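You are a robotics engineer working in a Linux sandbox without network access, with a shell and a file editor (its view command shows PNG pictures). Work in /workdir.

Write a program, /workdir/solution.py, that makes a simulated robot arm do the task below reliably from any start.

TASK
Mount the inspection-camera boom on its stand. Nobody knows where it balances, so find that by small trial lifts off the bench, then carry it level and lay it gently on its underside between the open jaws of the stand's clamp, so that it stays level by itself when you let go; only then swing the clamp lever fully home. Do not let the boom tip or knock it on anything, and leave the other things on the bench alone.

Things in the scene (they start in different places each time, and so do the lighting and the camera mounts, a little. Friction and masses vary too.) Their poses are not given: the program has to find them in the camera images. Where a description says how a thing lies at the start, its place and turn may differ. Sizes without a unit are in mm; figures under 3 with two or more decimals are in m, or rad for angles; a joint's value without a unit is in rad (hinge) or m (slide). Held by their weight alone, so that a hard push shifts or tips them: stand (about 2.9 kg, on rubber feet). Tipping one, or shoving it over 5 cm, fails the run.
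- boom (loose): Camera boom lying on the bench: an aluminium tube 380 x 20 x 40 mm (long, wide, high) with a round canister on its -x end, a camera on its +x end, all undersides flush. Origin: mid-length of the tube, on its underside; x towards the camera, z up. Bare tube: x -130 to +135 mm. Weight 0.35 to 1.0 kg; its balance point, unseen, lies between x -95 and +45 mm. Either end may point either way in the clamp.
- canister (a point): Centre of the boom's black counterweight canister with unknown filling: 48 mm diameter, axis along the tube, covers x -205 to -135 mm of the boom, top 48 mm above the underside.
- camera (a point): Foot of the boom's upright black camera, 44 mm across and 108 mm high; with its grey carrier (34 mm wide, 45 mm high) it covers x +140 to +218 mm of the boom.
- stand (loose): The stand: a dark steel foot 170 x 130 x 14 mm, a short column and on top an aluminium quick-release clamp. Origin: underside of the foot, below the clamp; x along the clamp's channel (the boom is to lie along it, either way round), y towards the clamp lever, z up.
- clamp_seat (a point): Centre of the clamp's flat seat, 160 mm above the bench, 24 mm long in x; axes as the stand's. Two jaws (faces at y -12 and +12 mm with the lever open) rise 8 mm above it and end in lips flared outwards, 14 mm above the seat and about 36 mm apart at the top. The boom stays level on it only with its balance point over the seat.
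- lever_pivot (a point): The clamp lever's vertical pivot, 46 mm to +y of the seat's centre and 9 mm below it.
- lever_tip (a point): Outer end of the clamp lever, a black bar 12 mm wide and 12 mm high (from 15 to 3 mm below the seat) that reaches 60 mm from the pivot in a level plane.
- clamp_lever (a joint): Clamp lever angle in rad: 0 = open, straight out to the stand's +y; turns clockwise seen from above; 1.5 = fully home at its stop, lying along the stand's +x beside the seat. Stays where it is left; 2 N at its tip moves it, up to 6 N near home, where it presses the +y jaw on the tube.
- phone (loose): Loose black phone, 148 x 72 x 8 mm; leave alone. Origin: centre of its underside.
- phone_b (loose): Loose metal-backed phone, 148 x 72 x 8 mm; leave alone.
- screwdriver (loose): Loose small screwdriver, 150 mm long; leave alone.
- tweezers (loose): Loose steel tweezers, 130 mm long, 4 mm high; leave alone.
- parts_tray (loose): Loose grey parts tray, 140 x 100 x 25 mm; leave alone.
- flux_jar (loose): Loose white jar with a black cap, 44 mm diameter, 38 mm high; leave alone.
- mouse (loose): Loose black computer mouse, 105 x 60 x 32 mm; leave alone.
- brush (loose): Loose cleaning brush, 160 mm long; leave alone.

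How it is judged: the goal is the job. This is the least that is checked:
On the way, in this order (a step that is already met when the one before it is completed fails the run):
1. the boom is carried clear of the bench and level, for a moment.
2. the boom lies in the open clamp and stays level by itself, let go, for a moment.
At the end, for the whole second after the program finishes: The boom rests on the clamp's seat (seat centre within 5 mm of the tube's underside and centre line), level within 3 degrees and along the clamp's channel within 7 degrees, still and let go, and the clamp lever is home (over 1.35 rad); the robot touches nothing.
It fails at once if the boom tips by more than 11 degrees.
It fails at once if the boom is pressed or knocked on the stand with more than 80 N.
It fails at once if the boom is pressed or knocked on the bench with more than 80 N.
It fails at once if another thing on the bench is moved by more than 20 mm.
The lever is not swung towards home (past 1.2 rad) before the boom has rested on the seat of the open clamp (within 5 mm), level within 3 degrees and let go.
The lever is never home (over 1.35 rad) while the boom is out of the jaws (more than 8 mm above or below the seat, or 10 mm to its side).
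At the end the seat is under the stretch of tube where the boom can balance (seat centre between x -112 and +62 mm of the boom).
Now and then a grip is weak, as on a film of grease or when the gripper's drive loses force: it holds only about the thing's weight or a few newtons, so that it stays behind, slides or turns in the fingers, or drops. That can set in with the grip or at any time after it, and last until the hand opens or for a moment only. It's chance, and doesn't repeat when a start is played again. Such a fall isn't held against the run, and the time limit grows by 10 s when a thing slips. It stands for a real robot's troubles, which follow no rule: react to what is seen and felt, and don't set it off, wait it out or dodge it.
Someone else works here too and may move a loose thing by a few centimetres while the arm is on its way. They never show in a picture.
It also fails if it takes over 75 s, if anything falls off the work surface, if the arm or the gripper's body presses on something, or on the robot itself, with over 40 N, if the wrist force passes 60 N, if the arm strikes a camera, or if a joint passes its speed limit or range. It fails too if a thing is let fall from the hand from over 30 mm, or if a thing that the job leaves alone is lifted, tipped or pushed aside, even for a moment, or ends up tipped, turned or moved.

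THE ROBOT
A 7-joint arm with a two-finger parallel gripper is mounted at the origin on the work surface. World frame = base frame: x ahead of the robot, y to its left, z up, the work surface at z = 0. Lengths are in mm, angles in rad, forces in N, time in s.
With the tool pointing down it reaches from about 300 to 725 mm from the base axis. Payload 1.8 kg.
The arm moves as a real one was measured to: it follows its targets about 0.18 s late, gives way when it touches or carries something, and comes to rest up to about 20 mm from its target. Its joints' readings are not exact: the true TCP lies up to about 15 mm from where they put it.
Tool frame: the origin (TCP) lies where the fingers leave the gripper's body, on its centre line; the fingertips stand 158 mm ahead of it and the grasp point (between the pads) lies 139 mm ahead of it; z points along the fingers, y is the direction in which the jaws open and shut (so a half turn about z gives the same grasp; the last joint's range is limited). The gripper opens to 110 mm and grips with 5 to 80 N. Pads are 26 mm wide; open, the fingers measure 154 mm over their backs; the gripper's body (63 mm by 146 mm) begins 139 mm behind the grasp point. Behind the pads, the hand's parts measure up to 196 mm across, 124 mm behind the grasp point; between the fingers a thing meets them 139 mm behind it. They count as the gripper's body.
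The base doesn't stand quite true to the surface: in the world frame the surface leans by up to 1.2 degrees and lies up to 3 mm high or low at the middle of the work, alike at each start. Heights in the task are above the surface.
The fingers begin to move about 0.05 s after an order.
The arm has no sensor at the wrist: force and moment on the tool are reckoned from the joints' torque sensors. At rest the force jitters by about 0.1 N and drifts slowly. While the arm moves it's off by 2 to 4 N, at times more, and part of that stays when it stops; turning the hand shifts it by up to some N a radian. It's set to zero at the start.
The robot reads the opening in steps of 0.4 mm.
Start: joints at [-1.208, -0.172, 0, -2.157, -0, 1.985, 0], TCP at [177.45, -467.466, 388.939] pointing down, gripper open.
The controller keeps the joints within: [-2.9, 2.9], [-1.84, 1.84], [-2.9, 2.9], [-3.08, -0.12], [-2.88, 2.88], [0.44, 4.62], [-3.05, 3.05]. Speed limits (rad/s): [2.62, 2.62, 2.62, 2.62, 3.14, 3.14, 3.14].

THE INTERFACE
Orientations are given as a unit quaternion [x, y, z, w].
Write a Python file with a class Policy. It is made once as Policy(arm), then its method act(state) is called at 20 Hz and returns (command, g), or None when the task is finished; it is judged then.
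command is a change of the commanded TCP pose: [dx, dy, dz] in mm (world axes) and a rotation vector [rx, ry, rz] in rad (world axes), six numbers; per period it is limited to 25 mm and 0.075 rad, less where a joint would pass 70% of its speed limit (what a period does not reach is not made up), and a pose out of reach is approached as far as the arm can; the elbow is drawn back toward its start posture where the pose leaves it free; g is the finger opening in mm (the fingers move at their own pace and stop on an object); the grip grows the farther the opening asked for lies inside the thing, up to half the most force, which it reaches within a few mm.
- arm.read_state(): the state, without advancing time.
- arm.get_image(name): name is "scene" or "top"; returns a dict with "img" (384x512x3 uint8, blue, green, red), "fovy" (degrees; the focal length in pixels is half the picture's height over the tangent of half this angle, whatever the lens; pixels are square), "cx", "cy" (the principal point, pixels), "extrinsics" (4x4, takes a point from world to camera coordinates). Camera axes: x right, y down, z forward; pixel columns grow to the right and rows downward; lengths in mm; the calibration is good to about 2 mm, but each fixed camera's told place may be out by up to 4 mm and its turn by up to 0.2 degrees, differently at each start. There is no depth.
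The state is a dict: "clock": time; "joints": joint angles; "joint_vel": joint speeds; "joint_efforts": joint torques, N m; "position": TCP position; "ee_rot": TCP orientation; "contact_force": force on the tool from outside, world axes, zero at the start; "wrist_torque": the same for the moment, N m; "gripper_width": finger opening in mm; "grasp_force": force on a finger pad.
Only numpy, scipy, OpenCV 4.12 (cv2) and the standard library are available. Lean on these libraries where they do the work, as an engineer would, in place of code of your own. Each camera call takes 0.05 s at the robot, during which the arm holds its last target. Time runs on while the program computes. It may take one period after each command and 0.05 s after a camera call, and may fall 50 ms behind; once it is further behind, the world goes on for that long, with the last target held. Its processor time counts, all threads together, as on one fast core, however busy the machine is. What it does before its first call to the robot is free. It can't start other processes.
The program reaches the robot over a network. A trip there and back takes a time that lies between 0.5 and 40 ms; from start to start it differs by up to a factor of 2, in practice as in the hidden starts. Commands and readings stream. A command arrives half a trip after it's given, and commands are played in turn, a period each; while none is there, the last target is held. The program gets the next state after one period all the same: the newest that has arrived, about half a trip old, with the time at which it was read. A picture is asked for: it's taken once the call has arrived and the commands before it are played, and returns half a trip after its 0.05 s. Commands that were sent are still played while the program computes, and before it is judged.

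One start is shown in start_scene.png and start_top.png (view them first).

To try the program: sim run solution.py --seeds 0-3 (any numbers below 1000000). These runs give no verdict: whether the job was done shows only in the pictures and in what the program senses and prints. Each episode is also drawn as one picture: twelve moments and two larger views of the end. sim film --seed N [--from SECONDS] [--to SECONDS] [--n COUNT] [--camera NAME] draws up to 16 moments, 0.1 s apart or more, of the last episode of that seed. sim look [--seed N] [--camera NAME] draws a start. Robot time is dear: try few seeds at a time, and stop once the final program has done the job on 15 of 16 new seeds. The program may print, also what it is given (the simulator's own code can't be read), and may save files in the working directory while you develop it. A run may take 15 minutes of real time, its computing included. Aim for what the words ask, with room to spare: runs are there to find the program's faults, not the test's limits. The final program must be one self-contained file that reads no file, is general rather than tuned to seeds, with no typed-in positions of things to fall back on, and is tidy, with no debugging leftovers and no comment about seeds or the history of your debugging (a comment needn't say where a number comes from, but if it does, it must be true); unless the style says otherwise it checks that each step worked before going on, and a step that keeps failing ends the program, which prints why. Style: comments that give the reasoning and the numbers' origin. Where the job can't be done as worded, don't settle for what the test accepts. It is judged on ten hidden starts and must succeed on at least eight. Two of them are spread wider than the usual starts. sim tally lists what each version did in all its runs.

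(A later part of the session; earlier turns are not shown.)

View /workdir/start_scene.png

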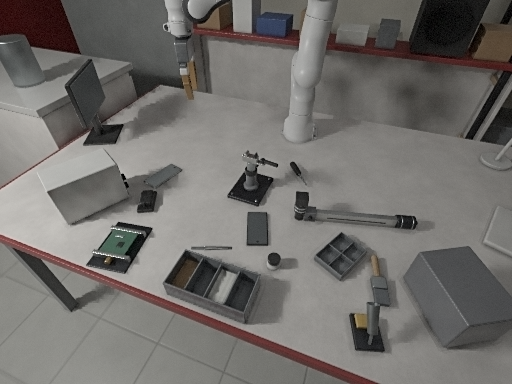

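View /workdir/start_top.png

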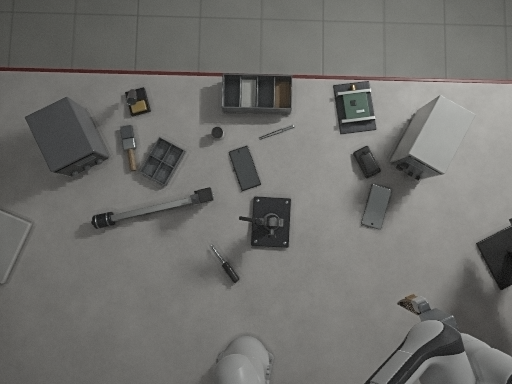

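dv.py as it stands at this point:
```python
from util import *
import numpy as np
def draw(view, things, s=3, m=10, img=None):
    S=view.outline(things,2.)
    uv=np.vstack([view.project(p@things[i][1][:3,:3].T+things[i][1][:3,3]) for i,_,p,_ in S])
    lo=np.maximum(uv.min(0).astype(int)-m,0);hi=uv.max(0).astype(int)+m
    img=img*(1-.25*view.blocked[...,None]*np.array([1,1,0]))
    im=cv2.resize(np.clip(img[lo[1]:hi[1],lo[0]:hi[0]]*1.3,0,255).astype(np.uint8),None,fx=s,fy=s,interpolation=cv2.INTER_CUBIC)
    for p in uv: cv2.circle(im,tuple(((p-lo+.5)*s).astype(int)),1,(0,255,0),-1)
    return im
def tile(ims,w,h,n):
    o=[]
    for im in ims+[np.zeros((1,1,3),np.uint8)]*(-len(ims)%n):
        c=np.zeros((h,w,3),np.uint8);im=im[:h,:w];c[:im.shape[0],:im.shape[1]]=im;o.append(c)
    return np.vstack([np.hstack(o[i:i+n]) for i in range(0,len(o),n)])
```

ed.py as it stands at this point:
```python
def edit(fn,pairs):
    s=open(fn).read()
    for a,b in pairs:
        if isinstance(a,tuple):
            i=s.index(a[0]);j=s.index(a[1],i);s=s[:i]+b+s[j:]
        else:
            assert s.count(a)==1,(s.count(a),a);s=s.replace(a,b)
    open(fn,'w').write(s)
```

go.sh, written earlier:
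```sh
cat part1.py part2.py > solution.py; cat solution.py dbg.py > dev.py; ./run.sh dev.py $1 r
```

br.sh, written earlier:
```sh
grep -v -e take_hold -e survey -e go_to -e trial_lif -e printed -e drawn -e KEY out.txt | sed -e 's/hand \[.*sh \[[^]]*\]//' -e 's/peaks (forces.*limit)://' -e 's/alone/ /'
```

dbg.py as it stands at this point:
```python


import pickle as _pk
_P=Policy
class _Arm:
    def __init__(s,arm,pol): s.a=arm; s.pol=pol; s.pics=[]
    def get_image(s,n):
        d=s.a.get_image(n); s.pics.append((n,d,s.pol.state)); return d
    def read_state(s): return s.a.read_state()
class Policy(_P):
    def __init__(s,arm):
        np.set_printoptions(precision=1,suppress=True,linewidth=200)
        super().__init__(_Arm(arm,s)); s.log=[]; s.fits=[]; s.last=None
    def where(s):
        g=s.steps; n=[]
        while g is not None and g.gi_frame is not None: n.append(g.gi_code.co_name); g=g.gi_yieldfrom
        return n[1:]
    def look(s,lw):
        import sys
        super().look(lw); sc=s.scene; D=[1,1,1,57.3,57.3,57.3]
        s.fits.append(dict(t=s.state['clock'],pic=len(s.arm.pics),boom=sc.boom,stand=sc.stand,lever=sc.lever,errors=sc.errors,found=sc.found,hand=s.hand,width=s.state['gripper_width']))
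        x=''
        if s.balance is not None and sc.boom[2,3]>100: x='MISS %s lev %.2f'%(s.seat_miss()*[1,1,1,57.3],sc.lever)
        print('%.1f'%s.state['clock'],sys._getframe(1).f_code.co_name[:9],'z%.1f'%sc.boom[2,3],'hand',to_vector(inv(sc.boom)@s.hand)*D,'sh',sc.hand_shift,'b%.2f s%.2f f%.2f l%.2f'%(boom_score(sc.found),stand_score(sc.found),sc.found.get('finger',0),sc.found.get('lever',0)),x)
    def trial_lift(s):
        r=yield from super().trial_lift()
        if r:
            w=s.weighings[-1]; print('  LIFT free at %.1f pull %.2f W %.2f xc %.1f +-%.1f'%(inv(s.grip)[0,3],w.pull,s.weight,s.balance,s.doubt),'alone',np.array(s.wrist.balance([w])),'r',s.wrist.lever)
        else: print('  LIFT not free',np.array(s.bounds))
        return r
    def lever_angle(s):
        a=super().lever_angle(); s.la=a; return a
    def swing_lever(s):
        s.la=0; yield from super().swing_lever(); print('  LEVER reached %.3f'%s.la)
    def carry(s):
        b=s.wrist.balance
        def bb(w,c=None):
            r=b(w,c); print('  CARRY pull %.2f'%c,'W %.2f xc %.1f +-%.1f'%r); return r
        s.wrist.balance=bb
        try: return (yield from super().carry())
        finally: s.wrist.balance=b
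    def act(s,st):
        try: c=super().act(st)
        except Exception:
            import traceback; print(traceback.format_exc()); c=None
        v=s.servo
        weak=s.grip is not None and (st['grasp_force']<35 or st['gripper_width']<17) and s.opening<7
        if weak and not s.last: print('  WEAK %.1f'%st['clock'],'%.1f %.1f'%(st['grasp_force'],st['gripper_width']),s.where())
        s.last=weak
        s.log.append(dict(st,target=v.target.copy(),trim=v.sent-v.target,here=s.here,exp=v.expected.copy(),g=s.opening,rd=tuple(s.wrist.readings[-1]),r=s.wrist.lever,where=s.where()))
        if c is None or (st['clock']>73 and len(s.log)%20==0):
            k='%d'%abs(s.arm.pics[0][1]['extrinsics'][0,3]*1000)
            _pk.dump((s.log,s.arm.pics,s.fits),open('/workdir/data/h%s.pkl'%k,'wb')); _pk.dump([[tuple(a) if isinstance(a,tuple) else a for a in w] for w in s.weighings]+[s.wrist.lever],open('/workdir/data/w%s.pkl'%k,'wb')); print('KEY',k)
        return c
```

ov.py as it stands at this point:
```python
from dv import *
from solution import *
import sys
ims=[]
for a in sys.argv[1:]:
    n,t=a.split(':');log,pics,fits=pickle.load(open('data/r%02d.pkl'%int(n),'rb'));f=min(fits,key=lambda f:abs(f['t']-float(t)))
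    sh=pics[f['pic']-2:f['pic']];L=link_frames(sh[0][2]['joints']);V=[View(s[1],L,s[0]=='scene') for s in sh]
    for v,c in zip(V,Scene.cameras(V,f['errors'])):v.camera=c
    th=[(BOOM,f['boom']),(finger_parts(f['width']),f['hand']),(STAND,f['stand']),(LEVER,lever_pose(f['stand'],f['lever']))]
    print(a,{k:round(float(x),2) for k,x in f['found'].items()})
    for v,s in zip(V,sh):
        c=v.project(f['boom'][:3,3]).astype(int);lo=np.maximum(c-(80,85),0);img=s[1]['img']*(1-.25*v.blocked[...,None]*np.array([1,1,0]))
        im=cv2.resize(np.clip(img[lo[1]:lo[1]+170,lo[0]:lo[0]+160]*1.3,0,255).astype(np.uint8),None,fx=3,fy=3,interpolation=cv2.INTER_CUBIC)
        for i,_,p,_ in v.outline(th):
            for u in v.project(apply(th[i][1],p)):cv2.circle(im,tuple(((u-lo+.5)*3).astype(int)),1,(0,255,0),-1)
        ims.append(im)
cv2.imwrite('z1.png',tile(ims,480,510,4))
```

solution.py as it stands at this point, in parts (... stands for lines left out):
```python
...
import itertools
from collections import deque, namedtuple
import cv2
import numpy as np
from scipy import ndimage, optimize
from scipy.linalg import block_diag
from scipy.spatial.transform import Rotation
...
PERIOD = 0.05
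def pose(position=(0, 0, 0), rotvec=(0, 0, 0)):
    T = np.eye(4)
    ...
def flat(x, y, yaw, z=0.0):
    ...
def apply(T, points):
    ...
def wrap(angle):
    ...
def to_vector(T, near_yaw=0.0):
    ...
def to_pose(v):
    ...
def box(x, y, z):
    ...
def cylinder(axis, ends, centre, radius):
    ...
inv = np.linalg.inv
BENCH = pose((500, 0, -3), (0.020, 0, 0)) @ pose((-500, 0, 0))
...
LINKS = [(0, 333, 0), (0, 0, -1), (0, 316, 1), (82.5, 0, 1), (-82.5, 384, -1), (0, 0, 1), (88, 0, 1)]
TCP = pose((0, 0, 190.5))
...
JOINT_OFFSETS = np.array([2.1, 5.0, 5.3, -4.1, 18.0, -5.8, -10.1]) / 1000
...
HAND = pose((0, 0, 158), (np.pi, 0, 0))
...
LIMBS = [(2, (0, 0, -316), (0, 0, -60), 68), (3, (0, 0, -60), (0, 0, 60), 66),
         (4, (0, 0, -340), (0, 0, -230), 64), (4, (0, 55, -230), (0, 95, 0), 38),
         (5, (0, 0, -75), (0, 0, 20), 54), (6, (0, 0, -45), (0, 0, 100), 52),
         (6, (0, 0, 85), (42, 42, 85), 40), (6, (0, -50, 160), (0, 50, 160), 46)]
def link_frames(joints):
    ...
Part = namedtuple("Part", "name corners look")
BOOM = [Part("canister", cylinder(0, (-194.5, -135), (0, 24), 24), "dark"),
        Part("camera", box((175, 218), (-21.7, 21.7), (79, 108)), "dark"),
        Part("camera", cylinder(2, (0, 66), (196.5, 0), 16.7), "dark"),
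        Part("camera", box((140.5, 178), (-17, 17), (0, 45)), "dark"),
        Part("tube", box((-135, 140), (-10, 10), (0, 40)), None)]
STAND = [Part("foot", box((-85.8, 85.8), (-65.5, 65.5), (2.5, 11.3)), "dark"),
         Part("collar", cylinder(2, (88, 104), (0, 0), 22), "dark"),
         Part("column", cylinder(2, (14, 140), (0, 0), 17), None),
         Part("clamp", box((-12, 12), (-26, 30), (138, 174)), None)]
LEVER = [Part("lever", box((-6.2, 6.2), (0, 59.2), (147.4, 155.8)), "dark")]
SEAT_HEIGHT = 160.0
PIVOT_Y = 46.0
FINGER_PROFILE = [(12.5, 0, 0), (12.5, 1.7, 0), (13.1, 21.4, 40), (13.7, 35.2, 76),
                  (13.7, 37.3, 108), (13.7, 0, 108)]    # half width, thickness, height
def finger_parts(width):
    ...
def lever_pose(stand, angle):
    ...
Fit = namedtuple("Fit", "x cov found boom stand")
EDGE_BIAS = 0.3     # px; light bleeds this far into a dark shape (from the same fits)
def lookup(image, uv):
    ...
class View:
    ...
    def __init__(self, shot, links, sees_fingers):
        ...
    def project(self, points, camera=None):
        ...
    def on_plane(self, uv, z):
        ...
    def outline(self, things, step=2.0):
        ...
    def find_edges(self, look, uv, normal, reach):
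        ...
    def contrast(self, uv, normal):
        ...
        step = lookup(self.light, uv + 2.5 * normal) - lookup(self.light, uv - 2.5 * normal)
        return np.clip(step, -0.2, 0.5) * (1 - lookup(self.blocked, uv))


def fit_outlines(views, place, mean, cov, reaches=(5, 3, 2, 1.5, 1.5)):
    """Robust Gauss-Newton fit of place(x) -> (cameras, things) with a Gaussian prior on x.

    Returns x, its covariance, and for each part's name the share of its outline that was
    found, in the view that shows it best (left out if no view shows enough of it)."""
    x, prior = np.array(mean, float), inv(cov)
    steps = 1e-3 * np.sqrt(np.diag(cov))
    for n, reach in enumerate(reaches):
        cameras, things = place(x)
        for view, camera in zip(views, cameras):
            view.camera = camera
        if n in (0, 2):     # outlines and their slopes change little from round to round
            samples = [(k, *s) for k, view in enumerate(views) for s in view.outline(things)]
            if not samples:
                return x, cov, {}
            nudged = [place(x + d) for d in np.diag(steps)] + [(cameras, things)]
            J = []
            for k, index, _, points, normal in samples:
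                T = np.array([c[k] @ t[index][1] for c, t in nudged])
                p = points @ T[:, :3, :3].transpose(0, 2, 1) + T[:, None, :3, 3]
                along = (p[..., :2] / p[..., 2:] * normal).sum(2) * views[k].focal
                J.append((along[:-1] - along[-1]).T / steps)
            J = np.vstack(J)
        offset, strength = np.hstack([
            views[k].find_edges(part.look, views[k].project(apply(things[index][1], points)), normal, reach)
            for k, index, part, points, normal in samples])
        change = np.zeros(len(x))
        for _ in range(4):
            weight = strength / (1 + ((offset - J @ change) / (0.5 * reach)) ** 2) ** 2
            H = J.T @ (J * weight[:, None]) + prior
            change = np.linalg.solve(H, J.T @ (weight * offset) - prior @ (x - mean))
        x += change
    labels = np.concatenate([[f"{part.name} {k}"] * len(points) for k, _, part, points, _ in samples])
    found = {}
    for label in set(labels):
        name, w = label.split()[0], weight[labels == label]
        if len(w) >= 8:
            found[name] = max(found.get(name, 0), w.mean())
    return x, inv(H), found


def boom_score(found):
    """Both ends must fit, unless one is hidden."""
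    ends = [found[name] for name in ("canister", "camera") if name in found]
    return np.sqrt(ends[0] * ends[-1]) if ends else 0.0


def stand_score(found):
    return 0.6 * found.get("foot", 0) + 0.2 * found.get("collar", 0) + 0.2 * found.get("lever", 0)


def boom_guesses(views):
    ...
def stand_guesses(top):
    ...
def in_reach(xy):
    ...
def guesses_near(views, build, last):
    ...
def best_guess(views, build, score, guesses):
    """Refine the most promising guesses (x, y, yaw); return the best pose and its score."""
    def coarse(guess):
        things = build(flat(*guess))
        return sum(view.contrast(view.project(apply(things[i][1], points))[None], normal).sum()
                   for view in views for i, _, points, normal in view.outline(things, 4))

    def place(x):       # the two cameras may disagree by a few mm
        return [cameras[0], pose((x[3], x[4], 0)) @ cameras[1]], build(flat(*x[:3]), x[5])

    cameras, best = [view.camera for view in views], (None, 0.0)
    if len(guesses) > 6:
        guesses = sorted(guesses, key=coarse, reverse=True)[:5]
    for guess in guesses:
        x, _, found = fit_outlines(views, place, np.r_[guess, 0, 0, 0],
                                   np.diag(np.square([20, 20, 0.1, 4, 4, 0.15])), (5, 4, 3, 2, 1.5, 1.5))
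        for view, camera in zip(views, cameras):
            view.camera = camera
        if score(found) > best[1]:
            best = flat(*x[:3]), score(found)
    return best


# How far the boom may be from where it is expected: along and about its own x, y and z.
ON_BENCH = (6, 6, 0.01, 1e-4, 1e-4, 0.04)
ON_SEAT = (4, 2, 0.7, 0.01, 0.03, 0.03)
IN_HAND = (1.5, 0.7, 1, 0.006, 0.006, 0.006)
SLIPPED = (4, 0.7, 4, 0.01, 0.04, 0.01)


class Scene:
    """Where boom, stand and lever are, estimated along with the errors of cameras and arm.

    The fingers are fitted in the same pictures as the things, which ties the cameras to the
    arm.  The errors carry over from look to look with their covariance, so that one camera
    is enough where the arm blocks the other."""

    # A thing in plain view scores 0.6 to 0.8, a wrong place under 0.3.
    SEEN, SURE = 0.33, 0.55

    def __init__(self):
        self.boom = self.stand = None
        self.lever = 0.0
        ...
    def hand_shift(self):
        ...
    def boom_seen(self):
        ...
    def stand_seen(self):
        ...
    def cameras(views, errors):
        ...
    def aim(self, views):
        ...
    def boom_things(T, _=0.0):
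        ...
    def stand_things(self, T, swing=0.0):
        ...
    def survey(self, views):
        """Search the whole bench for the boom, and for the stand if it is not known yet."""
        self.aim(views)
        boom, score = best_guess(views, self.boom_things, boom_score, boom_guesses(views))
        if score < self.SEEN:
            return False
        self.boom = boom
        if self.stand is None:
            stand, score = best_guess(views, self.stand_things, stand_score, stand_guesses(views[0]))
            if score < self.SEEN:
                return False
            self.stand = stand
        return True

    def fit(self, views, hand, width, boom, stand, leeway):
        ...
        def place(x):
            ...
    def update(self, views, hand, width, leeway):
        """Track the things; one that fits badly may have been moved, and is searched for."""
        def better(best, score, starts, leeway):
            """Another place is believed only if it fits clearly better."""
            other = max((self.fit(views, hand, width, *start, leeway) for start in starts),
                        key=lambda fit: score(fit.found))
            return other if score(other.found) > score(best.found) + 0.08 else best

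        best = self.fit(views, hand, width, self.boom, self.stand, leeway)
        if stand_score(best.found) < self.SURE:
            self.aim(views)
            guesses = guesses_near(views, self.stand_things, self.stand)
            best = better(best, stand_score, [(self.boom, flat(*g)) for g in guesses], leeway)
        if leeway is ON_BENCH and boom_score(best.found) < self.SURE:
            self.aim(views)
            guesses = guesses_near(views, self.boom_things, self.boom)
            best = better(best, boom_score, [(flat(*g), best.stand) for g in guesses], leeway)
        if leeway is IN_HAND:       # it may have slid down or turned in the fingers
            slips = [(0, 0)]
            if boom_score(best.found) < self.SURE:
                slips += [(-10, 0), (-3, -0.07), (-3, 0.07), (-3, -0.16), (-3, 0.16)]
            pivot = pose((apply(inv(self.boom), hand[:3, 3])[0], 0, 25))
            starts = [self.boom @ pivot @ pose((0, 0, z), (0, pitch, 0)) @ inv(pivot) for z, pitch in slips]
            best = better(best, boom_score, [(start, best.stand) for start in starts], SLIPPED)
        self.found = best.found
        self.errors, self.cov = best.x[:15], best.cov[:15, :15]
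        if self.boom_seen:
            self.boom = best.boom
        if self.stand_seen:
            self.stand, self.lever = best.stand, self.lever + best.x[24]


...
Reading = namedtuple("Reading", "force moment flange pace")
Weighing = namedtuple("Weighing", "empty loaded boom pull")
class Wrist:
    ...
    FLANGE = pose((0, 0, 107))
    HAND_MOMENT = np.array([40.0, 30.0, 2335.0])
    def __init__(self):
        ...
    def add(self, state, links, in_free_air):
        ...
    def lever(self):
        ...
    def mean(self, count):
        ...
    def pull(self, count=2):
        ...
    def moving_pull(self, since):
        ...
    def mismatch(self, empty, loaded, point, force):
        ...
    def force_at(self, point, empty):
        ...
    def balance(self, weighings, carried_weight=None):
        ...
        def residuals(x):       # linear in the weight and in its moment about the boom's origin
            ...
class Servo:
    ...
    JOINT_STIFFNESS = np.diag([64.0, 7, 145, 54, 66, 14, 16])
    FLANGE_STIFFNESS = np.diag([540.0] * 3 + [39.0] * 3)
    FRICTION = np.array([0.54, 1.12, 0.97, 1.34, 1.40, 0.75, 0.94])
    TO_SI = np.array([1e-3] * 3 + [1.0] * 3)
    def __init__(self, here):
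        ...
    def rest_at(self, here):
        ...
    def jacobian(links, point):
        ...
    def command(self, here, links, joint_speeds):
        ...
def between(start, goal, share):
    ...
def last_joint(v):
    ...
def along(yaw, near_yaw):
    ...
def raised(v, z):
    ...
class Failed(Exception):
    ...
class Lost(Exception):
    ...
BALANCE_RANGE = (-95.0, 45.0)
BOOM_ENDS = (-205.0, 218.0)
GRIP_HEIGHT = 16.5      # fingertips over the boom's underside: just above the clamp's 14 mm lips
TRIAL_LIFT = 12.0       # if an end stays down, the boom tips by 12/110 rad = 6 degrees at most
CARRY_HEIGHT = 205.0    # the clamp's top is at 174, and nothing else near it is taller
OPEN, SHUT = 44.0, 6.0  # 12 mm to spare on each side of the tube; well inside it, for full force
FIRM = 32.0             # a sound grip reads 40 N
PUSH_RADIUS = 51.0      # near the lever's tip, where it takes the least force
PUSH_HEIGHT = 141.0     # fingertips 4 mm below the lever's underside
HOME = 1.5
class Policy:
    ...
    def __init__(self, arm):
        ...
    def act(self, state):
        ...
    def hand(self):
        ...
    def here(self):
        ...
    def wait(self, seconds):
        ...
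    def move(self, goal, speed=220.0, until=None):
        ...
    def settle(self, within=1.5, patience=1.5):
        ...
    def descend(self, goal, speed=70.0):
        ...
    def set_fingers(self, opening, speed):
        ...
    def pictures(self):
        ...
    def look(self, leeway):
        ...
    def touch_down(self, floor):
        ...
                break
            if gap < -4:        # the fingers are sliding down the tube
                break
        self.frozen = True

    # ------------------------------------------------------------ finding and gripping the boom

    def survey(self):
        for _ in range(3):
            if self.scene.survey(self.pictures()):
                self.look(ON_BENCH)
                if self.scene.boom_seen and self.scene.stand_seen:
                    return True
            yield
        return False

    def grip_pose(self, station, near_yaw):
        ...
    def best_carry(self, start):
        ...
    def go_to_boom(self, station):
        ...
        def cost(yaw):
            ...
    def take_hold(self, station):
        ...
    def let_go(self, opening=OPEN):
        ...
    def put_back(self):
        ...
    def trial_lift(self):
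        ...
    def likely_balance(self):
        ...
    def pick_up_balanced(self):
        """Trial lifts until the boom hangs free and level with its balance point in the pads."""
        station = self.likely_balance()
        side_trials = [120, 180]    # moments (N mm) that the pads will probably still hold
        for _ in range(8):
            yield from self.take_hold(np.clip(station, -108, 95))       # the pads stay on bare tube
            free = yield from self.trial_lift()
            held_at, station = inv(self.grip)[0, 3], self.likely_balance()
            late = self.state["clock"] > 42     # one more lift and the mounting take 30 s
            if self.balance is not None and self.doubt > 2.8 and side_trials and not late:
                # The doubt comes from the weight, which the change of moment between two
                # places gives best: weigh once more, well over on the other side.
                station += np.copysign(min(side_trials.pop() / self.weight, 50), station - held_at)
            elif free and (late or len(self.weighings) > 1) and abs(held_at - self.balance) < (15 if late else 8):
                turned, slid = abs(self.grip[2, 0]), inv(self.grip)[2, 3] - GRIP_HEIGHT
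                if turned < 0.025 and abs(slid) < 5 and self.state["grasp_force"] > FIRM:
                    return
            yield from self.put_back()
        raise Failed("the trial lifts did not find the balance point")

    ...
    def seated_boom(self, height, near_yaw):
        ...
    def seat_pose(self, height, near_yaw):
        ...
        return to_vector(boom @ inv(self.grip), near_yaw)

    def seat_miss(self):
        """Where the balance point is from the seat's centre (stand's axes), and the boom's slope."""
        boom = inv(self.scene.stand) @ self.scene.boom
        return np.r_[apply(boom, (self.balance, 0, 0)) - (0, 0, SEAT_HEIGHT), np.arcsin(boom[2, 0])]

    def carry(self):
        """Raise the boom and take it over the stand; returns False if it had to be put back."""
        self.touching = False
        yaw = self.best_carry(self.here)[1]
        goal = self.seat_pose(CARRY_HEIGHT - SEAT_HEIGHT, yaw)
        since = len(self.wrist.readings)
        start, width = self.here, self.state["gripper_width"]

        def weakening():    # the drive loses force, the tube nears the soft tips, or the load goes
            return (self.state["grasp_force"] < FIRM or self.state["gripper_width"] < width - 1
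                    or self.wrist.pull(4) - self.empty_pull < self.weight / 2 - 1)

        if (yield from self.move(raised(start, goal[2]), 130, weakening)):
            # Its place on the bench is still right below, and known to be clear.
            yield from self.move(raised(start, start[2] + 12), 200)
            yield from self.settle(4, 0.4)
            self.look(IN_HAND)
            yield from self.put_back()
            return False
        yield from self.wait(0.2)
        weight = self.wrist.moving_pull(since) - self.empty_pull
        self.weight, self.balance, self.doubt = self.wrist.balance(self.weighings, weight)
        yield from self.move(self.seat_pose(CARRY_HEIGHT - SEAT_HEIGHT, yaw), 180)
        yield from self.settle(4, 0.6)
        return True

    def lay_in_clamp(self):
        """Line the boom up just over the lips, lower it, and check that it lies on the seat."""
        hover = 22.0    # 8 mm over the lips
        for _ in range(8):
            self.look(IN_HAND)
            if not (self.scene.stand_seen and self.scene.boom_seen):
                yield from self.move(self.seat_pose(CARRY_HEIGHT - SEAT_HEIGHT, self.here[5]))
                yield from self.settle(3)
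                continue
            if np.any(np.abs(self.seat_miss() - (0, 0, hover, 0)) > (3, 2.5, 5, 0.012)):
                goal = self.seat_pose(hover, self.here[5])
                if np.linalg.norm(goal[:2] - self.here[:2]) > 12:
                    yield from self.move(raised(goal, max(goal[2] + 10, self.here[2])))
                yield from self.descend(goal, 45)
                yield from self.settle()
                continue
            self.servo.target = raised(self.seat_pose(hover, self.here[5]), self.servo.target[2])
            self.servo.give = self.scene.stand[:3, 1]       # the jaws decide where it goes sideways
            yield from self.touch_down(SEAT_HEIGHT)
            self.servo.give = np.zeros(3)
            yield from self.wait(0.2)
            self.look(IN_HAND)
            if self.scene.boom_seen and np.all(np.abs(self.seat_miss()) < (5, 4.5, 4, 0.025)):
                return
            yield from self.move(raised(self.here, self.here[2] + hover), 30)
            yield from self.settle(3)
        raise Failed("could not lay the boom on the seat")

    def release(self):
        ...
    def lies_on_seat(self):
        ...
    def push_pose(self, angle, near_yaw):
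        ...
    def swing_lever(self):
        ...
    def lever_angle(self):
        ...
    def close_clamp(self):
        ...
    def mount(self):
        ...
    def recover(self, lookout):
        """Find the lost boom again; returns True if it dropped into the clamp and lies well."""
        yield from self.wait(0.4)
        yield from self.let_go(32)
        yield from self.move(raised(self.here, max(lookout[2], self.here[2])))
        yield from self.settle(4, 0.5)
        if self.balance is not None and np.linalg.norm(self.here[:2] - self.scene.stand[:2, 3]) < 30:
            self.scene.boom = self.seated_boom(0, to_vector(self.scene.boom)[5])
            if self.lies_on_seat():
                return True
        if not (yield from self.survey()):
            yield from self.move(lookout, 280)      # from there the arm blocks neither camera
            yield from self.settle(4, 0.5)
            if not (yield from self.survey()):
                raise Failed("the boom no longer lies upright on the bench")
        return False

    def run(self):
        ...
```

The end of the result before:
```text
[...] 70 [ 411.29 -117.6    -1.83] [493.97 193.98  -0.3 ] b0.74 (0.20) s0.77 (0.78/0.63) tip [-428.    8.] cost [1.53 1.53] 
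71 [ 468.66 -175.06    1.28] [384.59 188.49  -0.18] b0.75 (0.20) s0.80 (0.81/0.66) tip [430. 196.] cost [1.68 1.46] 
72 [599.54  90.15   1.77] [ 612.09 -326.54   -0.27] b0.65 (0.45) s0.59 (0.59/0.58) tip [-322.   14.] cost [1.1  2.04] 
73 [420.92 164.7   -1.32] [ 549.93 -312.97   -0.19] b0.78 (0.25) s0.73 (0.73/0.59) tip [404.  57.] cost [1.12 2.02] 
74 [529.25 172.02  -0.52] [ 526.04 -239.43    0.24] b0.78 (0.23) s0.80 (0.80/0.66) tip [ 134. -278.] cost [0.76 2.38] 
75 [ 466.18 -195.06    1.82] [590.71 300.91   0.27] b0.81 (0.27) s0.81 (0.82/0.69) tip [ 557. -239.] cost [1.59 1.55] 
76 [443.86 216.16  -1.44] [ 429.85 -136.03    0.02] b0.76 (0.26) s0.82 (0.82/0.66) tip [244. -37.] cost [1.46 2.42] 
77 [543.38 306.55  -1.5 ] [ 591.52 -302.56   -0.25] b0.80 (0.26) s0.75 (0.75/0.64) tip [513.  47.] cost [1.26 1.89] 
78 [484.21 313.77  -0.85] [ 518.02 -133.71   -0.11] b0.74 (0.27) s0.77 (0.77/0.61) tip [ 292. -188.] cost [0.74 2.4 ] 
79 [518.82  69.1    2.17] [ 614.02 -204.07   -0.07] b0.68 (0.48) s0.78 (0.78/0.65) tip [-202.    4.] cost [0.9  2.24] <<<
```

```bash
cd /workdir; cat > t12.py <<'E'
from dv import *
from solution import *
ims=[]
for k in (72,79,65):
    d=pickle.load(open('data/g%02d.pkl'%k,'rb'));L=link_frames(d['st']['joints'])
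    V=[View(d[n][0],L,n=='scene') for n in('top','scene')];s=Scene();ok=s.survey(V);s.update(V,L[6]@TCP@HAND,110,ON_BENCH);s.aim(V);print(s.found,s.lever)
    ims+=[draw(v,s.stand_things(s.stand),6,14,img=d[n][0]['img']) for v,n in zip(V,('top','scene'))]
cv2.imwrite('z1.png',tile(ims[::2]+ims[1::2],540,540,3))
E
python3 t12.py
```

View /workdir/z1.png

```text
{'foot': np.float64(0.8163233481592461), 'camera': np.float64(0.5657418143036647), 'finger': np.float64(0.5607448993867439), 'lever': np.float64(0.4446612584746326), 'collar': np.float64(0.06108025364600271), 'canister': np.float64(0.7520681957634664)} 0.1751131935101221
{'foot': np.float64(0.863690761931541), 'camera': np.float64(0.626147232431775), 'finger': np.float64(0.7007906091124296), 'lever': np.float64(0.7413178305195307), 'collar': np.float64(0.5888137515606715), 'canister': np.float64(0.7392279264861153)} 0.13458156989166645
{'foot': np.float64(0.7714801790648519), 'camera': np.float64(0.5171093342980213), 'finger': np.float64(0.5762571831741573), 'lever': np.float64(0.6745300234589754), 'collar': np.float64(0.3329618328656558), 'canister': np.float64(0.8258833562482446)} 0.008165199277138623
```

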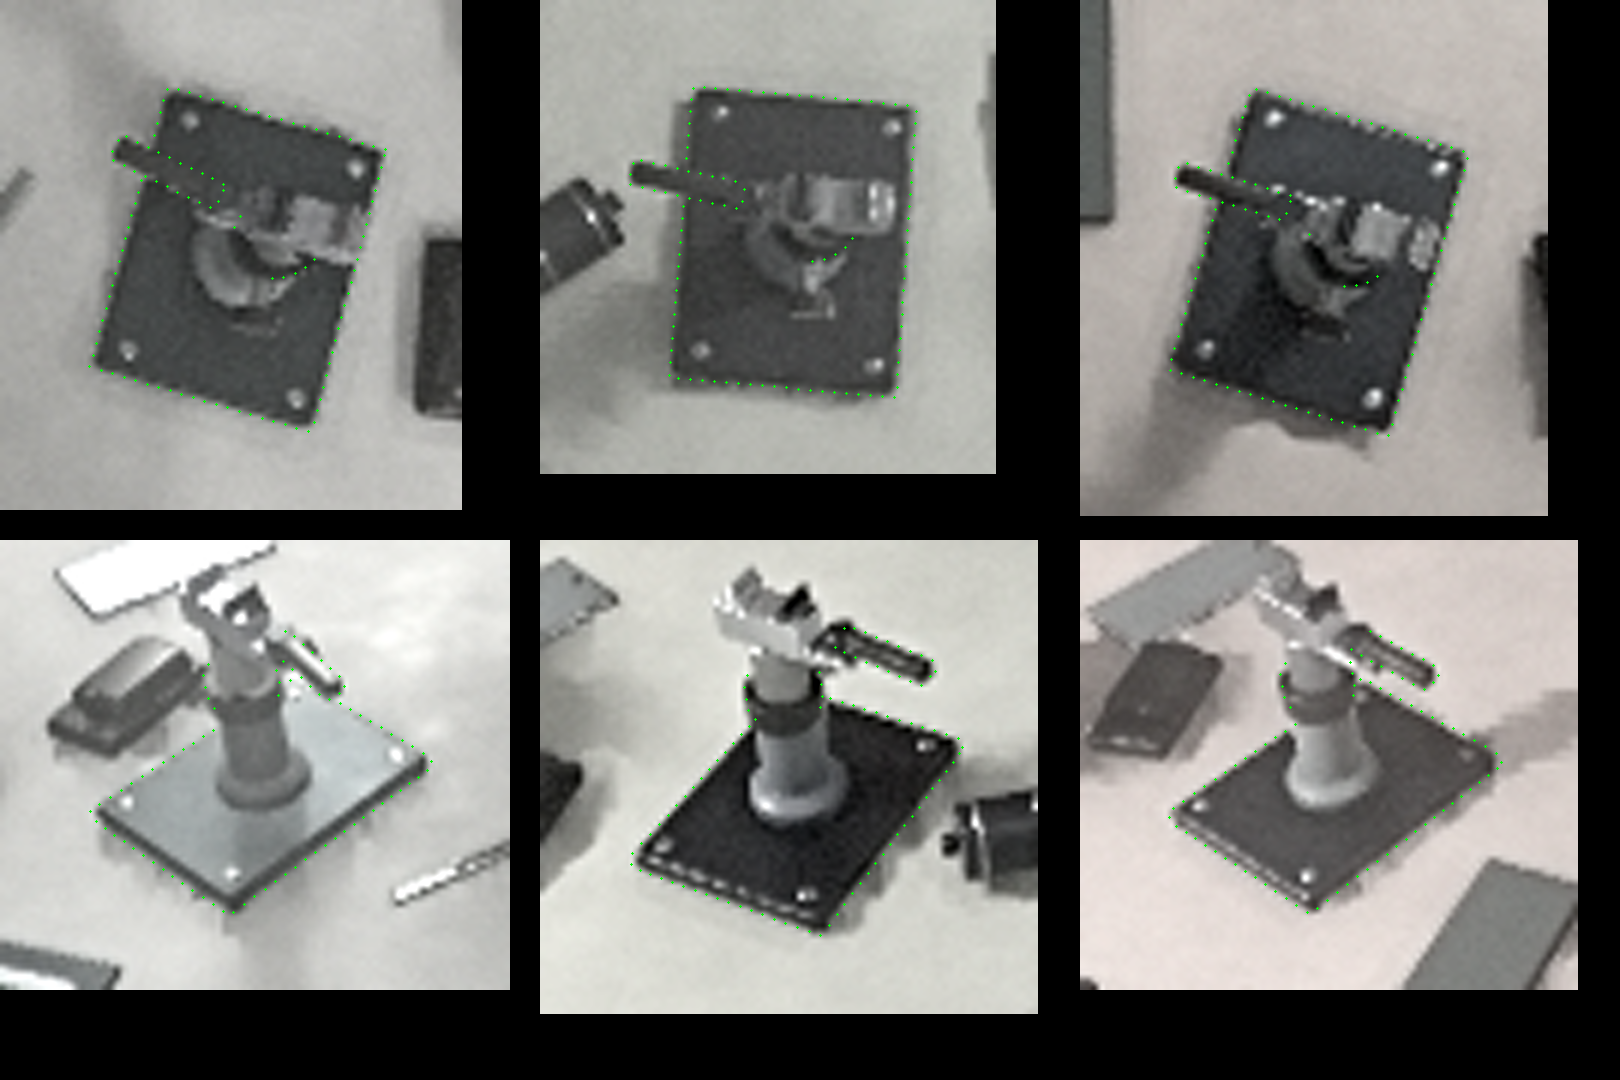

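```bash
cd /workdir; python3 - <<'E'
from ed import edit
edit('part1.py',[
(('''    Returns x, its covariance''','''    x, prior ='''),'''    Returns x, its covariance, and for each part's name the share of its outline that was
    found in each view that shows enough of it."""
'''),
("            found[name] = max(found.get(name, 0), w.mean())","            found.setdefault(name, []).append(w.mean())"),
('''[found[name] for name in ("canister"''','''[max(found[name]) for name in ("canister"'''),
('''    return 0.6 * found.get("foot", 0) + 0.2 * found.get("collar", 0) + 0.2 * found.get("lever", 0)
''','''    return sum(share * max(found.get(name, [0])) for name, share in (("foot", 0.6), ("collar", 0.2), ("lever", 0.2)))


def stand_and_lever_score(found):
    """Only the lever tells which way round the stand is.  Clutter can mimic it in one view,
    but hardly in both."""
    return stand_score(found) * (1 + min(found.get("lever", [0])))
'''),
("best_guess(views, self.stand_things, stand_score, stand_guesses(views[0]))","best_guess(views, self.stand_things, stand_and_lever_score, stand_guesses(views[0]))"),
('''        if score < self.SEEN:
            return False
        self.boom = boom''','''        # At first the boom is sure to be there; after a fall, clutter may be the best match.
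        if score < (self.SEEN if self.boom is None else 0.5):
            return False
        self.boom = boom'''),
("    # A thing in plain view scores 0.6 to 0.8, a wrong place under 0.3.","    # A thing in plain view scores 0.6 to 0.8, a wrong place mostly under 0.3."),
])
edit('part2.py',[
("np.clip(station, -108, 95)","np.clip(station, -108, 80)"),
(('''    def carry(self):''','''        yield from self.wait(0.2)
        weight'''),'''    def way_out(self, start):
        """Waypoints that take the boom out from under the lever, if that overhangs it."""
        lever = apply(lever_pose(self.scene.stand, self.scene.lever), np.linspace((0, -60, 0), (0, 60, 0), 13))
        away = np.r_[start[:2] - self.scene.stand[:2, 3], 0]
        for distance in range(0, 100, 5):
            shift = distance * away / np.linalg.norm(away)
            x, y, _ = apply(inv(self.scene.boom), lever - shift).T
            # 24 mm is half the canister; 26 leaves 20 mm beside the lever's bar.
            if np.hypot(x - np.clip(x, *BOOM_ENDS), y - np.clip(y, -24, 24)).min() > 26:
                break
        if distance == 0:
            return []
        # Above the clutter (38 mm) if the camera's top (108) need not pass under the lever (145).
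        low = raised(start, GRIP_HEIGHT + (29 if x.mean() > 0 else 55))
        return [low, low + np.r_[shift, 0, 0, 0]]

    def carry(self):
        """Raise the boom and take it over the stand; returns False if it had to be put back."""
        self.touching = False
        start, width = np.r_[self.here[:3], 0, 0, self.here[5]], self.state["gripper_width"]
        yaw = self.best_carry(start)[1]

        def weakening():    # the drive loses force, the tube nears the soft tips, or the load goes
            return (self.state["grasp_force"] < FIRM or self.state["gripper_width"] < width - 1
                    or self.wrist.pull(4) - self.empty_pull < self.weight / 2 - 1)

        way = [raised(start, start[2] + 12)] + self.way_out(start)
        way.append(raised(way[-1], CARRY_HEIGHT + GRIP_HEIGHT))
        for n in range(1, len(way)):
            since = len(self.wrist.readings)
            if (yield from self.move(way[n], 130, weakening)):
                for point in way[n - 1::-1]:        # back to its place, which is known to be clear
                    yield from self.move(point, 200)
                yield from self.settle(4, 0.4)
                self.look(IN_HAND)
                yield from self.put_back()
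                return False
'''),
])
edit('dbg.py',[("sc.found.get('finger',0),sc.found.get('lever',0)","max(sc.found.get('finger',[0])),max(sc.found.get('lever',[0]))")])
edit('ov.py',[("round(float(x),2)","np.round(x,2)")])
E
cat part1.py part2.py > solution.py
cat > t13.py <<'E'
from dv import *
from solution import *
import copy
m=[]
for k in range(80):
    d=pickle.load(open('data/g%02d.pkl'%k,'rb'));L=link_frames(d['st']['joints'])
    V=[View(d[n][0],L,n=='scene') for n in('top','scene')];s=Scene();assert s.survey(V)
    a,b=[best_guess(V,s.stand_things,stand_and_lever_score,[to_vector(s.stand)[[0,1,5]]+[0,0,f]])[1] for f in(0,np.pi)];m.append((a-b,abs(to_vector(s.stand)[5]),best_guess(V,s.boom_things,boom_score,boom_guesses(V))[1]))
print('flip margin, |yaw|, boom score',np.min(m,0),np.max(m,0))
rng=np.random.default_rng(0)
for k in range(4,20):
    log,pics,fits=pickle.load(open('data/r%02d.pkl'%k,'rb'));out=[]
    for mode,f in(('stand',[f for f in fits if 170<f['boom'][2,3]][0]),('stand',[f for f in fits if 170<f['boom'][2,3]][-1]),('boom',fits[2]),('slip',[f for f in fits if 170<f['boom'][2,3]][0])):
        sh=pics[f['pic']-2:f['pic']];L=link_frames(sh[0][2]['joints']);V=[View(s[1],L,s[0]=='scene') for s in sh];e=[]
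        for i in range(6):
            s=Scene();s.errors=f['errors'];s.cov=np.diag(np.square(([1]*3+[.0005]*3)*2+[1]*3));s.boom,s.stand,s.lever=f['boom'],f['stand'],f['lever']
            a=rng.uniform(0,6.3);r=rng.uniform(8,50);D=flat(r*np.cos(a),r*np.sin(a),rng.uniform(-.15,.15))
            if mode=='stand':s.stand=s.stand@D
            elif mode=='boom':s.boom=s.boom@D
            else: p=pose((apply(inv(s.boom),f['hand'][:3,3])[0],0,25));s.boom=s.boom@p@pose((0,0,rng.uniform(0,8)),(0,rng.uniform(-.15,.15),0))@inv(p)
            s.update(V,L[6]@TCP@HAND,f['width'],ON_BENCH if mode=='boom' else IN_HAND)
            v=to_vector(inv(f['stand'])@s.stand) if mode=='stand' else to_vector(inv(f['boom'])@s.boom)
            e.append(np.abs(v*[1,1,1,0,200,100]).max())
        out.append('%s %s'%(mode,np.sort(e)[-2:].round(1)))
    print(k,*out)
E
python3 t13.py
```

```text
flip margin, |yaw|, boom score [0.21 0.   0.38] [0.83 0.3  0.83]
4 stand [1.3 2.9] stand [3.  3.3] boom [0.4 0.8] slip [4.2 6. ]
5 stand [1.3 1.4] stand [1. 1.] boom [0.2 0.3] slip [0.8 1.2]
6 stand [0.9 0.9] stand [0.9 1.8] boom [0.2 0.4] slip [0.4 3.5]
7 stand [0.2 1. ] stand [1.1 1.1] boom [0.2 0.4] slip [1.5 2.1]
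8 stand [0.8 1. ] stand [1.7 1.7] boom [16.3 19.4] slip [1.5 3.8]
9 stand [1.8 1.8] stand [1.  2.1] boom [0.7 0.7] slip [0.5 0.9]
10 stand [1.7 2.1] stand [0.7 0.8] boom [0.5 0.5] slip [1.6 1.7]
11 stand [0.6 1.7] stand [0.6 0.7] boom [0.3 0.4] slip [0.8 0.9]
12 stand [0.8 2. ] stand [0.8 1.2] boom [0.3 0.3] slip [1.7 6.5]
13 stand [1.6 2.6] stand [1.6 2.2] boom [0.5 0.8] slip [0.5 6.3]
14 stand [0.8 1.1] stand [0.6 0.6] boom [0.2 0.2] slip [0.3 0.4]
15 stand [0.7 0.8] stand [0.6 0.7] boom [0.3 0.5] slip [6.6 6.7]
16 stand [0.8 0.9] stand [1.2 2.7] boom [0.2 0.5] slip [0.8 8.9]
17 stand [0.8 0.9] stand [0.8 0.8] boom [0.4 0.6] slip [0.6 0.7]
18 stand [1.4 1.8] stand [2.4 2.5] boom [0.2 0.9] slip [5.9 8.5]
19 stand [0.7 1.9] stand [1.6 1.7] boom [0.4 0.4] slip [15.2 15.4]
```

```bash
cd /workdir; cat > t14.py <<'E'
from dv import *
from solution import *
for k in range(80):
    d=pickle.load(open('data/g%02d.pkl'%k,'rb'));L=link_frames(d['st']['joints'])
    V=[View(d[n][0],L,n=='scene') for n in('top','scene')];s=Scene();s.aim(V)
    T,sc=best_guess(V,s.boom_things,boom_score,boom_guesses(V))
    if sc<.58: s.survey(V);s.update(V,L[6]@TCP@HAND,110,ON_BENCH);print(k,sc,to_vector(T),to_vector(s.boom),boom_score(s.found))
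log,pics,fits=pickle.load(open('data/r08.pkl','rb'));f=fits[2];print([(round(g['t'],1),to_vector(g['boom'])[[0,1,5]],round(float(boom_score({a:[b] for a,b in g['found'].items()})),2)) for g in fits[:5]])
sh=pics[f['pic']-2:f['pic']];L=link_frames(sh[0][2]['joints']);V=[View(s[1],L,s[0]=='scene') for s in sh];rng=np.random.default_rng(0)
for i in range(14):
    s=Scene();s.errors=f['errors'];s.cov=np.diag(np.square(([1]*3+[.0005]*3)*2+[1]*3));s.boom,s.stand,s.lever=f['boom'],f['stand'],f['lever']
    a=rng.uniform(0,6.3);r=rng.uniform(8,50);D=flat(r*np.cos(a),r*np.sin(a),rng.uniform(-.15,.15));s.boom=s.boom@D
    s.update(V,L[6]@TCP@HAND,f['width'],ON_BENCH);print(to_vector(D)[[0,1,5]],to_vector(inv(f['boom'])@s.boom)[[0,1,5]],{a:np.round(s.found[a],2) for a in('camera','canister') if a in s.found})
E
python3 t14.py
```

```text
19 0.5731932470596455 [621.62 238.21   0.     0.     0.     1.87] [620.58 236.06  -0.     0.    -0.     1.87] 0.5769997272124887
25 0.5792783842655641 [ 600.84 -227.97    0.      0.      0.     -1.76] [ 601.8  -229.58   -0.     -0.      0.     -1.76] 0.5907805488546988
38 0.3769936333944707 [ 457.66 -300.65    0.      0.      0.      1.78] [ 445.88 -305.37   -0.     -0.     -0.      1.72] 0.6109071122483402
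[(0.0, array([ 487.66, -194.35,    0.58]), 0.77), (3.0, array([ 487.59, -194.17,    0.58]), 0.74), (4.7, array([ 495.5 , -181.76,    0.58]), 0.7), (5.5, array([ 495.59, -181.34,    0.58]), 0.7), (6.8, array([ 495.66, -181.12,    0.58]), 0.69)]
[-12.45 -14.79  -0.14] [ 0.29  0.38 -0.  ] {'camera': array([0.65, 0.72]), 'canister': array([0.69])}
[41.93  4.38  0.12] [ 0.54  0.21 -0.  ] {'camera': array([0.64, 0.72]), 'canister': array([0.63])}
[-30.04 -24.3    0.01] [ 0.39  0.51 -0.  ] {'camera': array([0.64, 0.72]), 'canister': array([0.63])}
[ 39.06 -16.16  -0.15] [  1.67 -16.27   0.09] {'camera': array([0.44, 0.51]), 'canister': array([0.48])}
[ 5.98 -7.26  0.07] [ 0.71 -0.38  0.  ] {'camera': array([0.63, 0.72]), 'canister': array([0.62])}
[19.81 39.57  0.01] [ 0.11  0.38 -0.  ] {'camera': array([0.65, 0.72]), 'canister': array([0.7])}
[-8.04 24.47 -0.14] [ 0.17  0.55 -0.  ] {'camera': array([0.64, 0.71]), 'canister': array([0.63])}
[25.64 25.51  0.04] [ 0.42  0.82 -0.  ] {'camera': array([0.64, 0.72]), 'canister': array([0.59])}
[-17.88 -16.18   0.15] [ 0.37  0.44 -0.  ] {'camera': array([0.65, 0.72]), 'canister': array([0.69])}
[36.59 -3.82  0.05] [ 0.69  0.61 -0.  ] {'camera': array([0.63, 0.72]), 'canister': array([0.62])}
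[ -8.92 -22.64  -0.11] [0.26 0.06 0.  ] {'camera': array([0.65, 0.71]), 'canister': array([0.71])}
[ -5.   -29.65  -0.06] [ 0.39 -0.09  0.  ] {'camera': array([0.64, 0.72]), 'canister': array([0.67])}
[-45.21   3.66   0.13] [0.34 0.11 0.  ] {'camera': array([0.64, 0.72]), 'canister': array([0.7])}
[-20.21  24.82  -0.05] [ 0.27  0.86 -0.  ] {'camera': array([0.64, 0.72]), 'canister': array([0.58])}
```

```bash
cd /workdir; python3 - <<'E'
from ed import edit
edit('part1.py',[
('''        # At first the boom is sure to be there; after a fall, clutter may be the best match.
        if score < (self.SEEN if self.boom is None else 0.5):
''','''        if score < self.SEEN:
'''),
(('''        def better(best''','''        self.found = best.found'''),'''        def near_stand(fit):
            return [(self.boom, flat(*guess)) for guess in guesses_near(views, self.stand_things, fit.stand)]

        def near_boom(fit):
            return [(flat(*guess), fit.stand) for guess in guesses_near(views, self.boom_things, fit.boom)]

        def slipped(fit):       # slid down or turned in the fingers
            slips = [(0, 0)]
            if boom_score(fit.found) < self.SURE:
                slips += [(-10, 0), (-3, -0.07), (-3, 0.07), (-3, -0.16), (-3, 0.16)]
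            pivot = pose((apply(inv(fit.boom), hand[:3, 3])[0], 0, 25))
            return [(fit.boom @ pivot @ pose((0, 0, z), (0, pitch, 0)) @ inv(pivot), fit.stand) for z, pitch in slips]

        def improve(best, score, starts, leeway, enough):
            """Hop to other places, each believed only if it fits clearly better."""
            for margin in (0.08, 0.02, 0.02):
                if score(best.found) > enough:
                    break
                self.aim(views)
                other = max((self.fit(views, hand, width, *start, leeway) for start in starts(best)),
                            key=lambda fit: score(fit.found))
                if score(other.found) < score(best.found) + margin:
                    break
                best = other
            return best

        best = self.fit(views, hand, width, self.boom, self.stand, leeway)
        best = improve(best, stand_score, near_stand, leeway, self.SURE)
        if leeway is ON_BENCH:
            best = improve(best, boom_score, near_boom, leeway, self.SURE)
        elif leeway is IN_HAND:
            best = improve(best, boom_score, slipped, SLIPPED, 1.0)
'''),
])
edit('part2.py',[
('''    def survey(self):
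''','''    def survey(self, least_score):
'''),
("if self.scene.boom_seen and self.scene.stand_seen:\n                    return True","if boom_score(self.scene.found) > least_score and self.scene.stand_seen:\n                    return True"),
('''        if not (yield from self.survey()):
            yield from self.move(lookout''','''        # It may have fallen over, and then the best match is clutter: ask for a good one.
        if not (yield from self.survey(Scene.SURE)):
            yield from self.move(lookout'''),
('''            if not (yield from self.survey()):
                raise Failed("the boom no''','''            if not (yield from self.survey(0.5)):
                raise Failed("the boom no'''),
("(yield from self.survey()):","(yield from self.survey(Scene.SEEN)):"),
])
E
cat part1.py part2.py > solution.py; python3 t13.py; ./go.sh 72,79,38,69,54,55 >/dev/null; bash br.sh
```

```text
flip margin, |yaw|, boom score [0.21 0.   0.38] [0.83 0.3  0.83]
4 stand [1.3 2.9] stand [3.  3.3] boom [0.4 0.8] slip [6.6 6.7]
5 stand [1.3 1.4] stand [1.  1.1] boom [0.2 0.3] slip [0.9 1.2]
6 stand [0.9 0.9] stand [0.9 1.8] boom [0.2 0.4] slip [0.9 3.5]
7 stand [0.4 1. ] stand [1.1 1.1] boom [0.4 0.4] slip [1.6 3.3]
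8 stand [0.6 1. ] stand [1.7 1.7] boom [ 0.5 17.1] slip [1.2 3.8]
9 stand [1.8 1.8] stand [0.9 2.1] boom [0.7 0.7] slip [3.  6.7]
10 stand [1.7 2.1] stand [0.7 0.8] boom [0.5 0.5] slip [0.6 1.3]
11 stand [0.4 1.7] stand [0.6 0.7] boom [0.3 0.4] slip [0.9 1. ]
12 stand [0.8 2. ] stand [0.9 1.2] boom [0.3 0.4] slip [2.6 6.5]
13 stand [1.6 2.6] stand [1.6 2.2] boom [0.5 0.8] slip [0.6 6.3]
14 stand [0.8 1.1] stand [0.6 0.6] boom [0.2 0.2] slip [0.4 0.7]
15 stand [0.7 0.8] stand [0.6 0.7] boom [0.3 0.5] slip [3.6 6.7]
16 stand [0.7 0.8] stand [1.2 2.7] boom [0.1 0.5] slip [0.8 8.9]
17 stand [0.8 0.9] stand [0.8 0.8] boom [0.4 0.6] slip [0.6 0.7]
18 stand [1.4 1.8] stand [2.4 2.5] boom [0.3 0.9] slip [6.2 8.5]
19 stand [0.6 1.9] stand [1.6 1.7] boom [0.4 0.4] slip [15.2 18.2]
seed 72: ran (60.42 s, 0.99 s of it while the program computed)
   {'wrist_N': 9.33, 'joint_speed': 0.4}; upsets: ['boom was moved 23 mm at 2.7 s']
      LIFT not free [-95.  -25.1]
      LIFT free at -67.0 pull 7.97 W 8.00 xc -68.6 +-4.0   [  8.  -68.6   4. ] r [-154.9    2.9  -21.6]
      LIFT free at -89.7 pull 8.34 W 8.38 xc -61.2 +-3.1   [  8.3 -61.9   3.2] r [-154.9    2.6  -20.9]
      LIFT free at -48.4 pull 6.89 W 8.28 xc -63.1 +-3.0   [  6.8 -99.8   6. ] r [-154.9    2.4  -20.9]
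      LIFT free at -63.4 pull 9.01 W 8.33 xc -62.3 +-3.0   [  9.  -51.3   3.3] r [-154.8    2.8  -20.1]
      CARRY pull 8.43 W 8.40 xc -61.2 +-2.9
    40.8 lay_in_cl z204.8  b0.54 s0.50 f0.63 l0.64 MISS [ 0.7  3.1 44.7  0. ] lev 0.20
    42.3 lay_in_cl z181.8  b0.57 s0.50 f0.58 l0.62 MISS [ 1.5 -1.4 21.8  0.1] lev 0.20
    45.1 lay_in_cl z160.3  b0.52 s0.48 f0.61 l0.52 MISS [ 0.7 -1.7  0.6 -0.2] lev 0.21
    47.7 lies_on_s z162.2  b0.52 s0.50 f0.68 l0.55 MISS [ 0.6 -1.8  0.6  1.5] lev 0.21
      LEVER reached 1.545
    58.9 lies_on_s z161.3  b0.54 s0.53 f0.62 l0.00 MISS [ 0.8 -2.4  0.7  0.6] lev 1.49
seed 79: ran (40.03 s, 0.4 s of it while the program computed)
   {'wrist_N': 8.01, 'joint_speed': 0.37}; upsets: ['boom was moved 28 mm at 2.7 s']
      LIFT free at -26.2 pull 7.93 W 6.82 xc -30.7 +-2.1   [  6.8 -30.7   2.1] r [-70.3  92.4 -62.1]
      LIFT free at -31.5 pull 6.34 W 6.77 xc -31.4 +-1.4   [  6.7 -31.9   1.8] r [-70.2  92.7 -62.1]
      CARRY pull 6.41 W 6.69 xc -32.4 +-1.5
    21.7 lay_in_cl z200.9  b0.68 s0.78 f0.46 l0.68 MISS [ 3.1  5.1 41.  -0.2] lev 0.13
    22.9 lay_in_cl z181.5  b0.69 s0.79 f0.47 l0.70 MISS [-0.2  0.1 21.5 -0. ] lev 0.13
    25.3 lay_in_cl z161.7  b0.64 s0.79 f0.48 l0.72 MISS [ 1.3 -1.1  1.8 -0.2] lev 0.14
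    27.7 lies_on_s z161.6  b0.67 s0.80 f0.69 l0.75 MISS [ 1.  -1.1  1.7 -0.2] lev 0.13
      LEVER reached 1.524
    38.6 lies_on_s z161.6  b0.65 s0.61 f0.76 l0.00 MISS [ 0.8 -1.4  1.7 -0.2] lev 1.51
seed 38: ran (53.62 s, 1.26 s of it while the program computed)
   {'wrist_N': 8.48, 'joint_speed': 0.21}; upsets: ['boom was moved 34 mm at 1.7 s']
      LIFT free at -25.5 pull 5.06 W 4.54 xc -14.3 +-8.0   [  4.5 -14.3   8. ] r [-197.   -13.4  151.6]
      LIFT free at 25.2 pull 4.45 W 4.16 xc -30.8 +-7.6   [  3.8 -52.6  13.7] r [-194.4  -13.8  153.3]
      LIFT free at -60.5 pull 2.76 W 4.10 xc -34.2 +-4.9   [  4.1 -32.4   7.7] r [-196.   -13.9  151.3]
      LIFT free at -33.5 pull 3.31 W 4.11 xc -34.1 +-4.7   [  4.2 -30.4   8.8] r [-196.1  -14.7  151.2]
      CARRY pull 4.56 W 4.17 xc -31.4 +-4.5
    34.6 lay_in_cl z205.1  b0.59 s0.69 f0.51 l0.75 MISS [-0.7  0.3 45.1 -0. ] lev 0.09
    36.1 lay_in_cl z181.8  b0.54 s0.70 f0.58 l0.76 MISS [-1.8  0.5 21.8  0. ] lev 0.09
    38.3 lay_in_cl z160.5  b0.60 s0.70 f0.52 l0.77 MISS [ 0.8  1.2  0.6 -0.2] lev 0.09
    40.7 lies_on_s z160.1  b0.44 s0.70 f0.55 l0.77 MISS [ 1.9 -1.7  0.6 -1.1] lev 0.09
      LEVER reached 1.532
    52.1 lies_on_s z160.3  b0.58 s0.61 f0.70 l0.54 MISS [ 0.3 -2.3  0.7 -0.7] lev 1.49
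seed 69: ran (42.07 s, 0.59 s of it while the program computed)
   {'wrist_N': 8.07, 'joint_speed': 0.33}; upsets: ['boom was moved 24 mm at 4.0 s']
      LIFT free at -25.2 pull 7.03 W 7.07 xc -20.1 +-1.6   [  7.1 -20.1   1.6] r [ 53.7 -89.9  31. ]
      LIFT free at -20.3 pull 6.67 W 7.04 xc -20.5 +-1.2   [  7.  -20.9   1.6] r [ 54. -90.  31.]
      CARRY pull 7.04 W 7.03 xc -21.3 +-1.2
    24.1 lay_in_cl z205.0  b0.65 s0.54 f0.43 l0.77 MISS [-1.9 -1.2 45.  -0.1] lev 0.03
    25.6 lay_in_cl z181.7  b0.70 s0.55 f0.51 l0.78 MISS [-1.5 -0.4 21.8 -0.1] lev 0.03
    28.1 lay_in_cl z160.6  b0.69 s0.54 f0.48 l0.74 MISS [ 1.8 -1.4  0.5  0.3] lev 0.04
    30.5 lies_on_s z160.6  b0.79 s0.54 f0.82 l0.74 MISS [ 1.4 -1.5  0.5  0.3] lev 0.04
      LEVER reached 1.530
    40.7 lies_on_s z160.7  b0.82 s0.57 f0.71 l0.45 MISS [ 1.6 -2.   0.6  0.3] lev 1.50
seed 54: ran (47.37 s, 1.48 s of it while the program computed)
   {'wrist_N': 7.96, 'joint_speed': 0.31}; upsets: ['boom was moved 30 mm at 5.4 s']
      LIFT free at -25.8 pull 6.98 W 6.63 xc -21.0 +-6.4   [  6.6 -21.    6.4] r [-210.4  -15.5  139.1]
      LIFT free at 2.8 pull 8.20 W 7.03 xc -33.3 +-4.7   [  7.4 -42.1   4.5] r [-210.8  -15.5  138.9]
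      LIFT free at -47.8 pull 7.46 W 7.09 xc -34.6 +-4.3   [  7.  -30.9   6.4] r [-211.4  -14.8  139. ]
      LIFT free at -35.2 pull 7.68 W 7.06 xc -33.9 +-4.2   [  7.  -32.2   6.1] r [-211.4  -14.8  139.2]
      CARRY pull 6.94 W 6.99 xc -32.1 +-4.3
    34.1 lay_in_cl z205.5  b0.68 s0.80 f0.53 l0.80 MISS [ 0.3 -1.2 45.5 -0.1] lev 0.20
    35.3 lay_in_cl z181.3  b0.64 s0.80 f0.50 l0.81 MISS [-0.2  0.1 21.4 -0.2] lev 0.20
    37.8 lay_in_cl z160.3  b0.67 s0.78 f0.57 l0.76 MISS [ 2.3 -0.8  0.2  0.2] lev 0.20
    40.2 lies_on_s z160.3  b0.00 s0.70 f0.77 l0.71 MISS [ 2.2 -0.9  0.2  0.2] lev 0.20
    Looking for the boom again: the boom did not stay level on the seat
    41.6 lies_on_s z160.0  b0.00 s0.72 f0.59 l0.75 MISS [-0.1  0.2  0.   0. ] lev 0.19
    Giving up: the boom no longer lies upright on the bench
seed 55: ran (53.33 s, 0.72 s of it while the program computed)
   {'wrist_N': 7.06, 'joint_speed': 0.43}; upsets: ['boom was moved 21 mm at 3.5 s']
      LIFT free at -26.8 pull 6.38 W 5.86 xc -3.3 +-4.4   [ 5.9 -3.3  4.4] r [-137.1   60.1   11.4]
      LIFT not free [-95.   24.7]
      LIFT free at -22.9 pull 6.61 W 6.05 xc -12.8 +-3.3   [  6.2 -18.9   3.8] r [-137.8   60.3    9.3]
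      LIFT free at -12.1 pull 7.19 W 6.05 xc -13.1 +-2.8   [  6.  -12.7   3.9] r [-137.7   60.7    9.5]
      CARRY pull 5.92 W 6.01 xc -12.6 +-2.9
    34.9 lay_in_cl z204.9  b0.69 s0.64 f0.03 l0.73 MISS [ 2.1  1.5 44.8  0.2] lev 0.09
    36.4 lay_in_cl z181.8  b0.73 s0.54 f0.05 l0.72 MISS [-0.7  0.6 21.8 -0. ] lev 0.10
    39.0 lay_in_cl z159.2  b0.72 s0.52 f0.09 l0.72 MISS [ 1.1 -2.1 -0.9  0.2] lev 0.10
    41.6 lies_on_s z159.2  b0.70 s0.54 f0.26 l0.72 MISS [ 0.9 -2.2 -0.8  0.1] lev 0.10
      LEVER reached 1.537
    51.9 lies_on_s z159.2  b0.71 s0.62 f0.54 l0.51 MISS [ 0.5 -2.8 -0.8  0. ] lev 1.50
6 run
```

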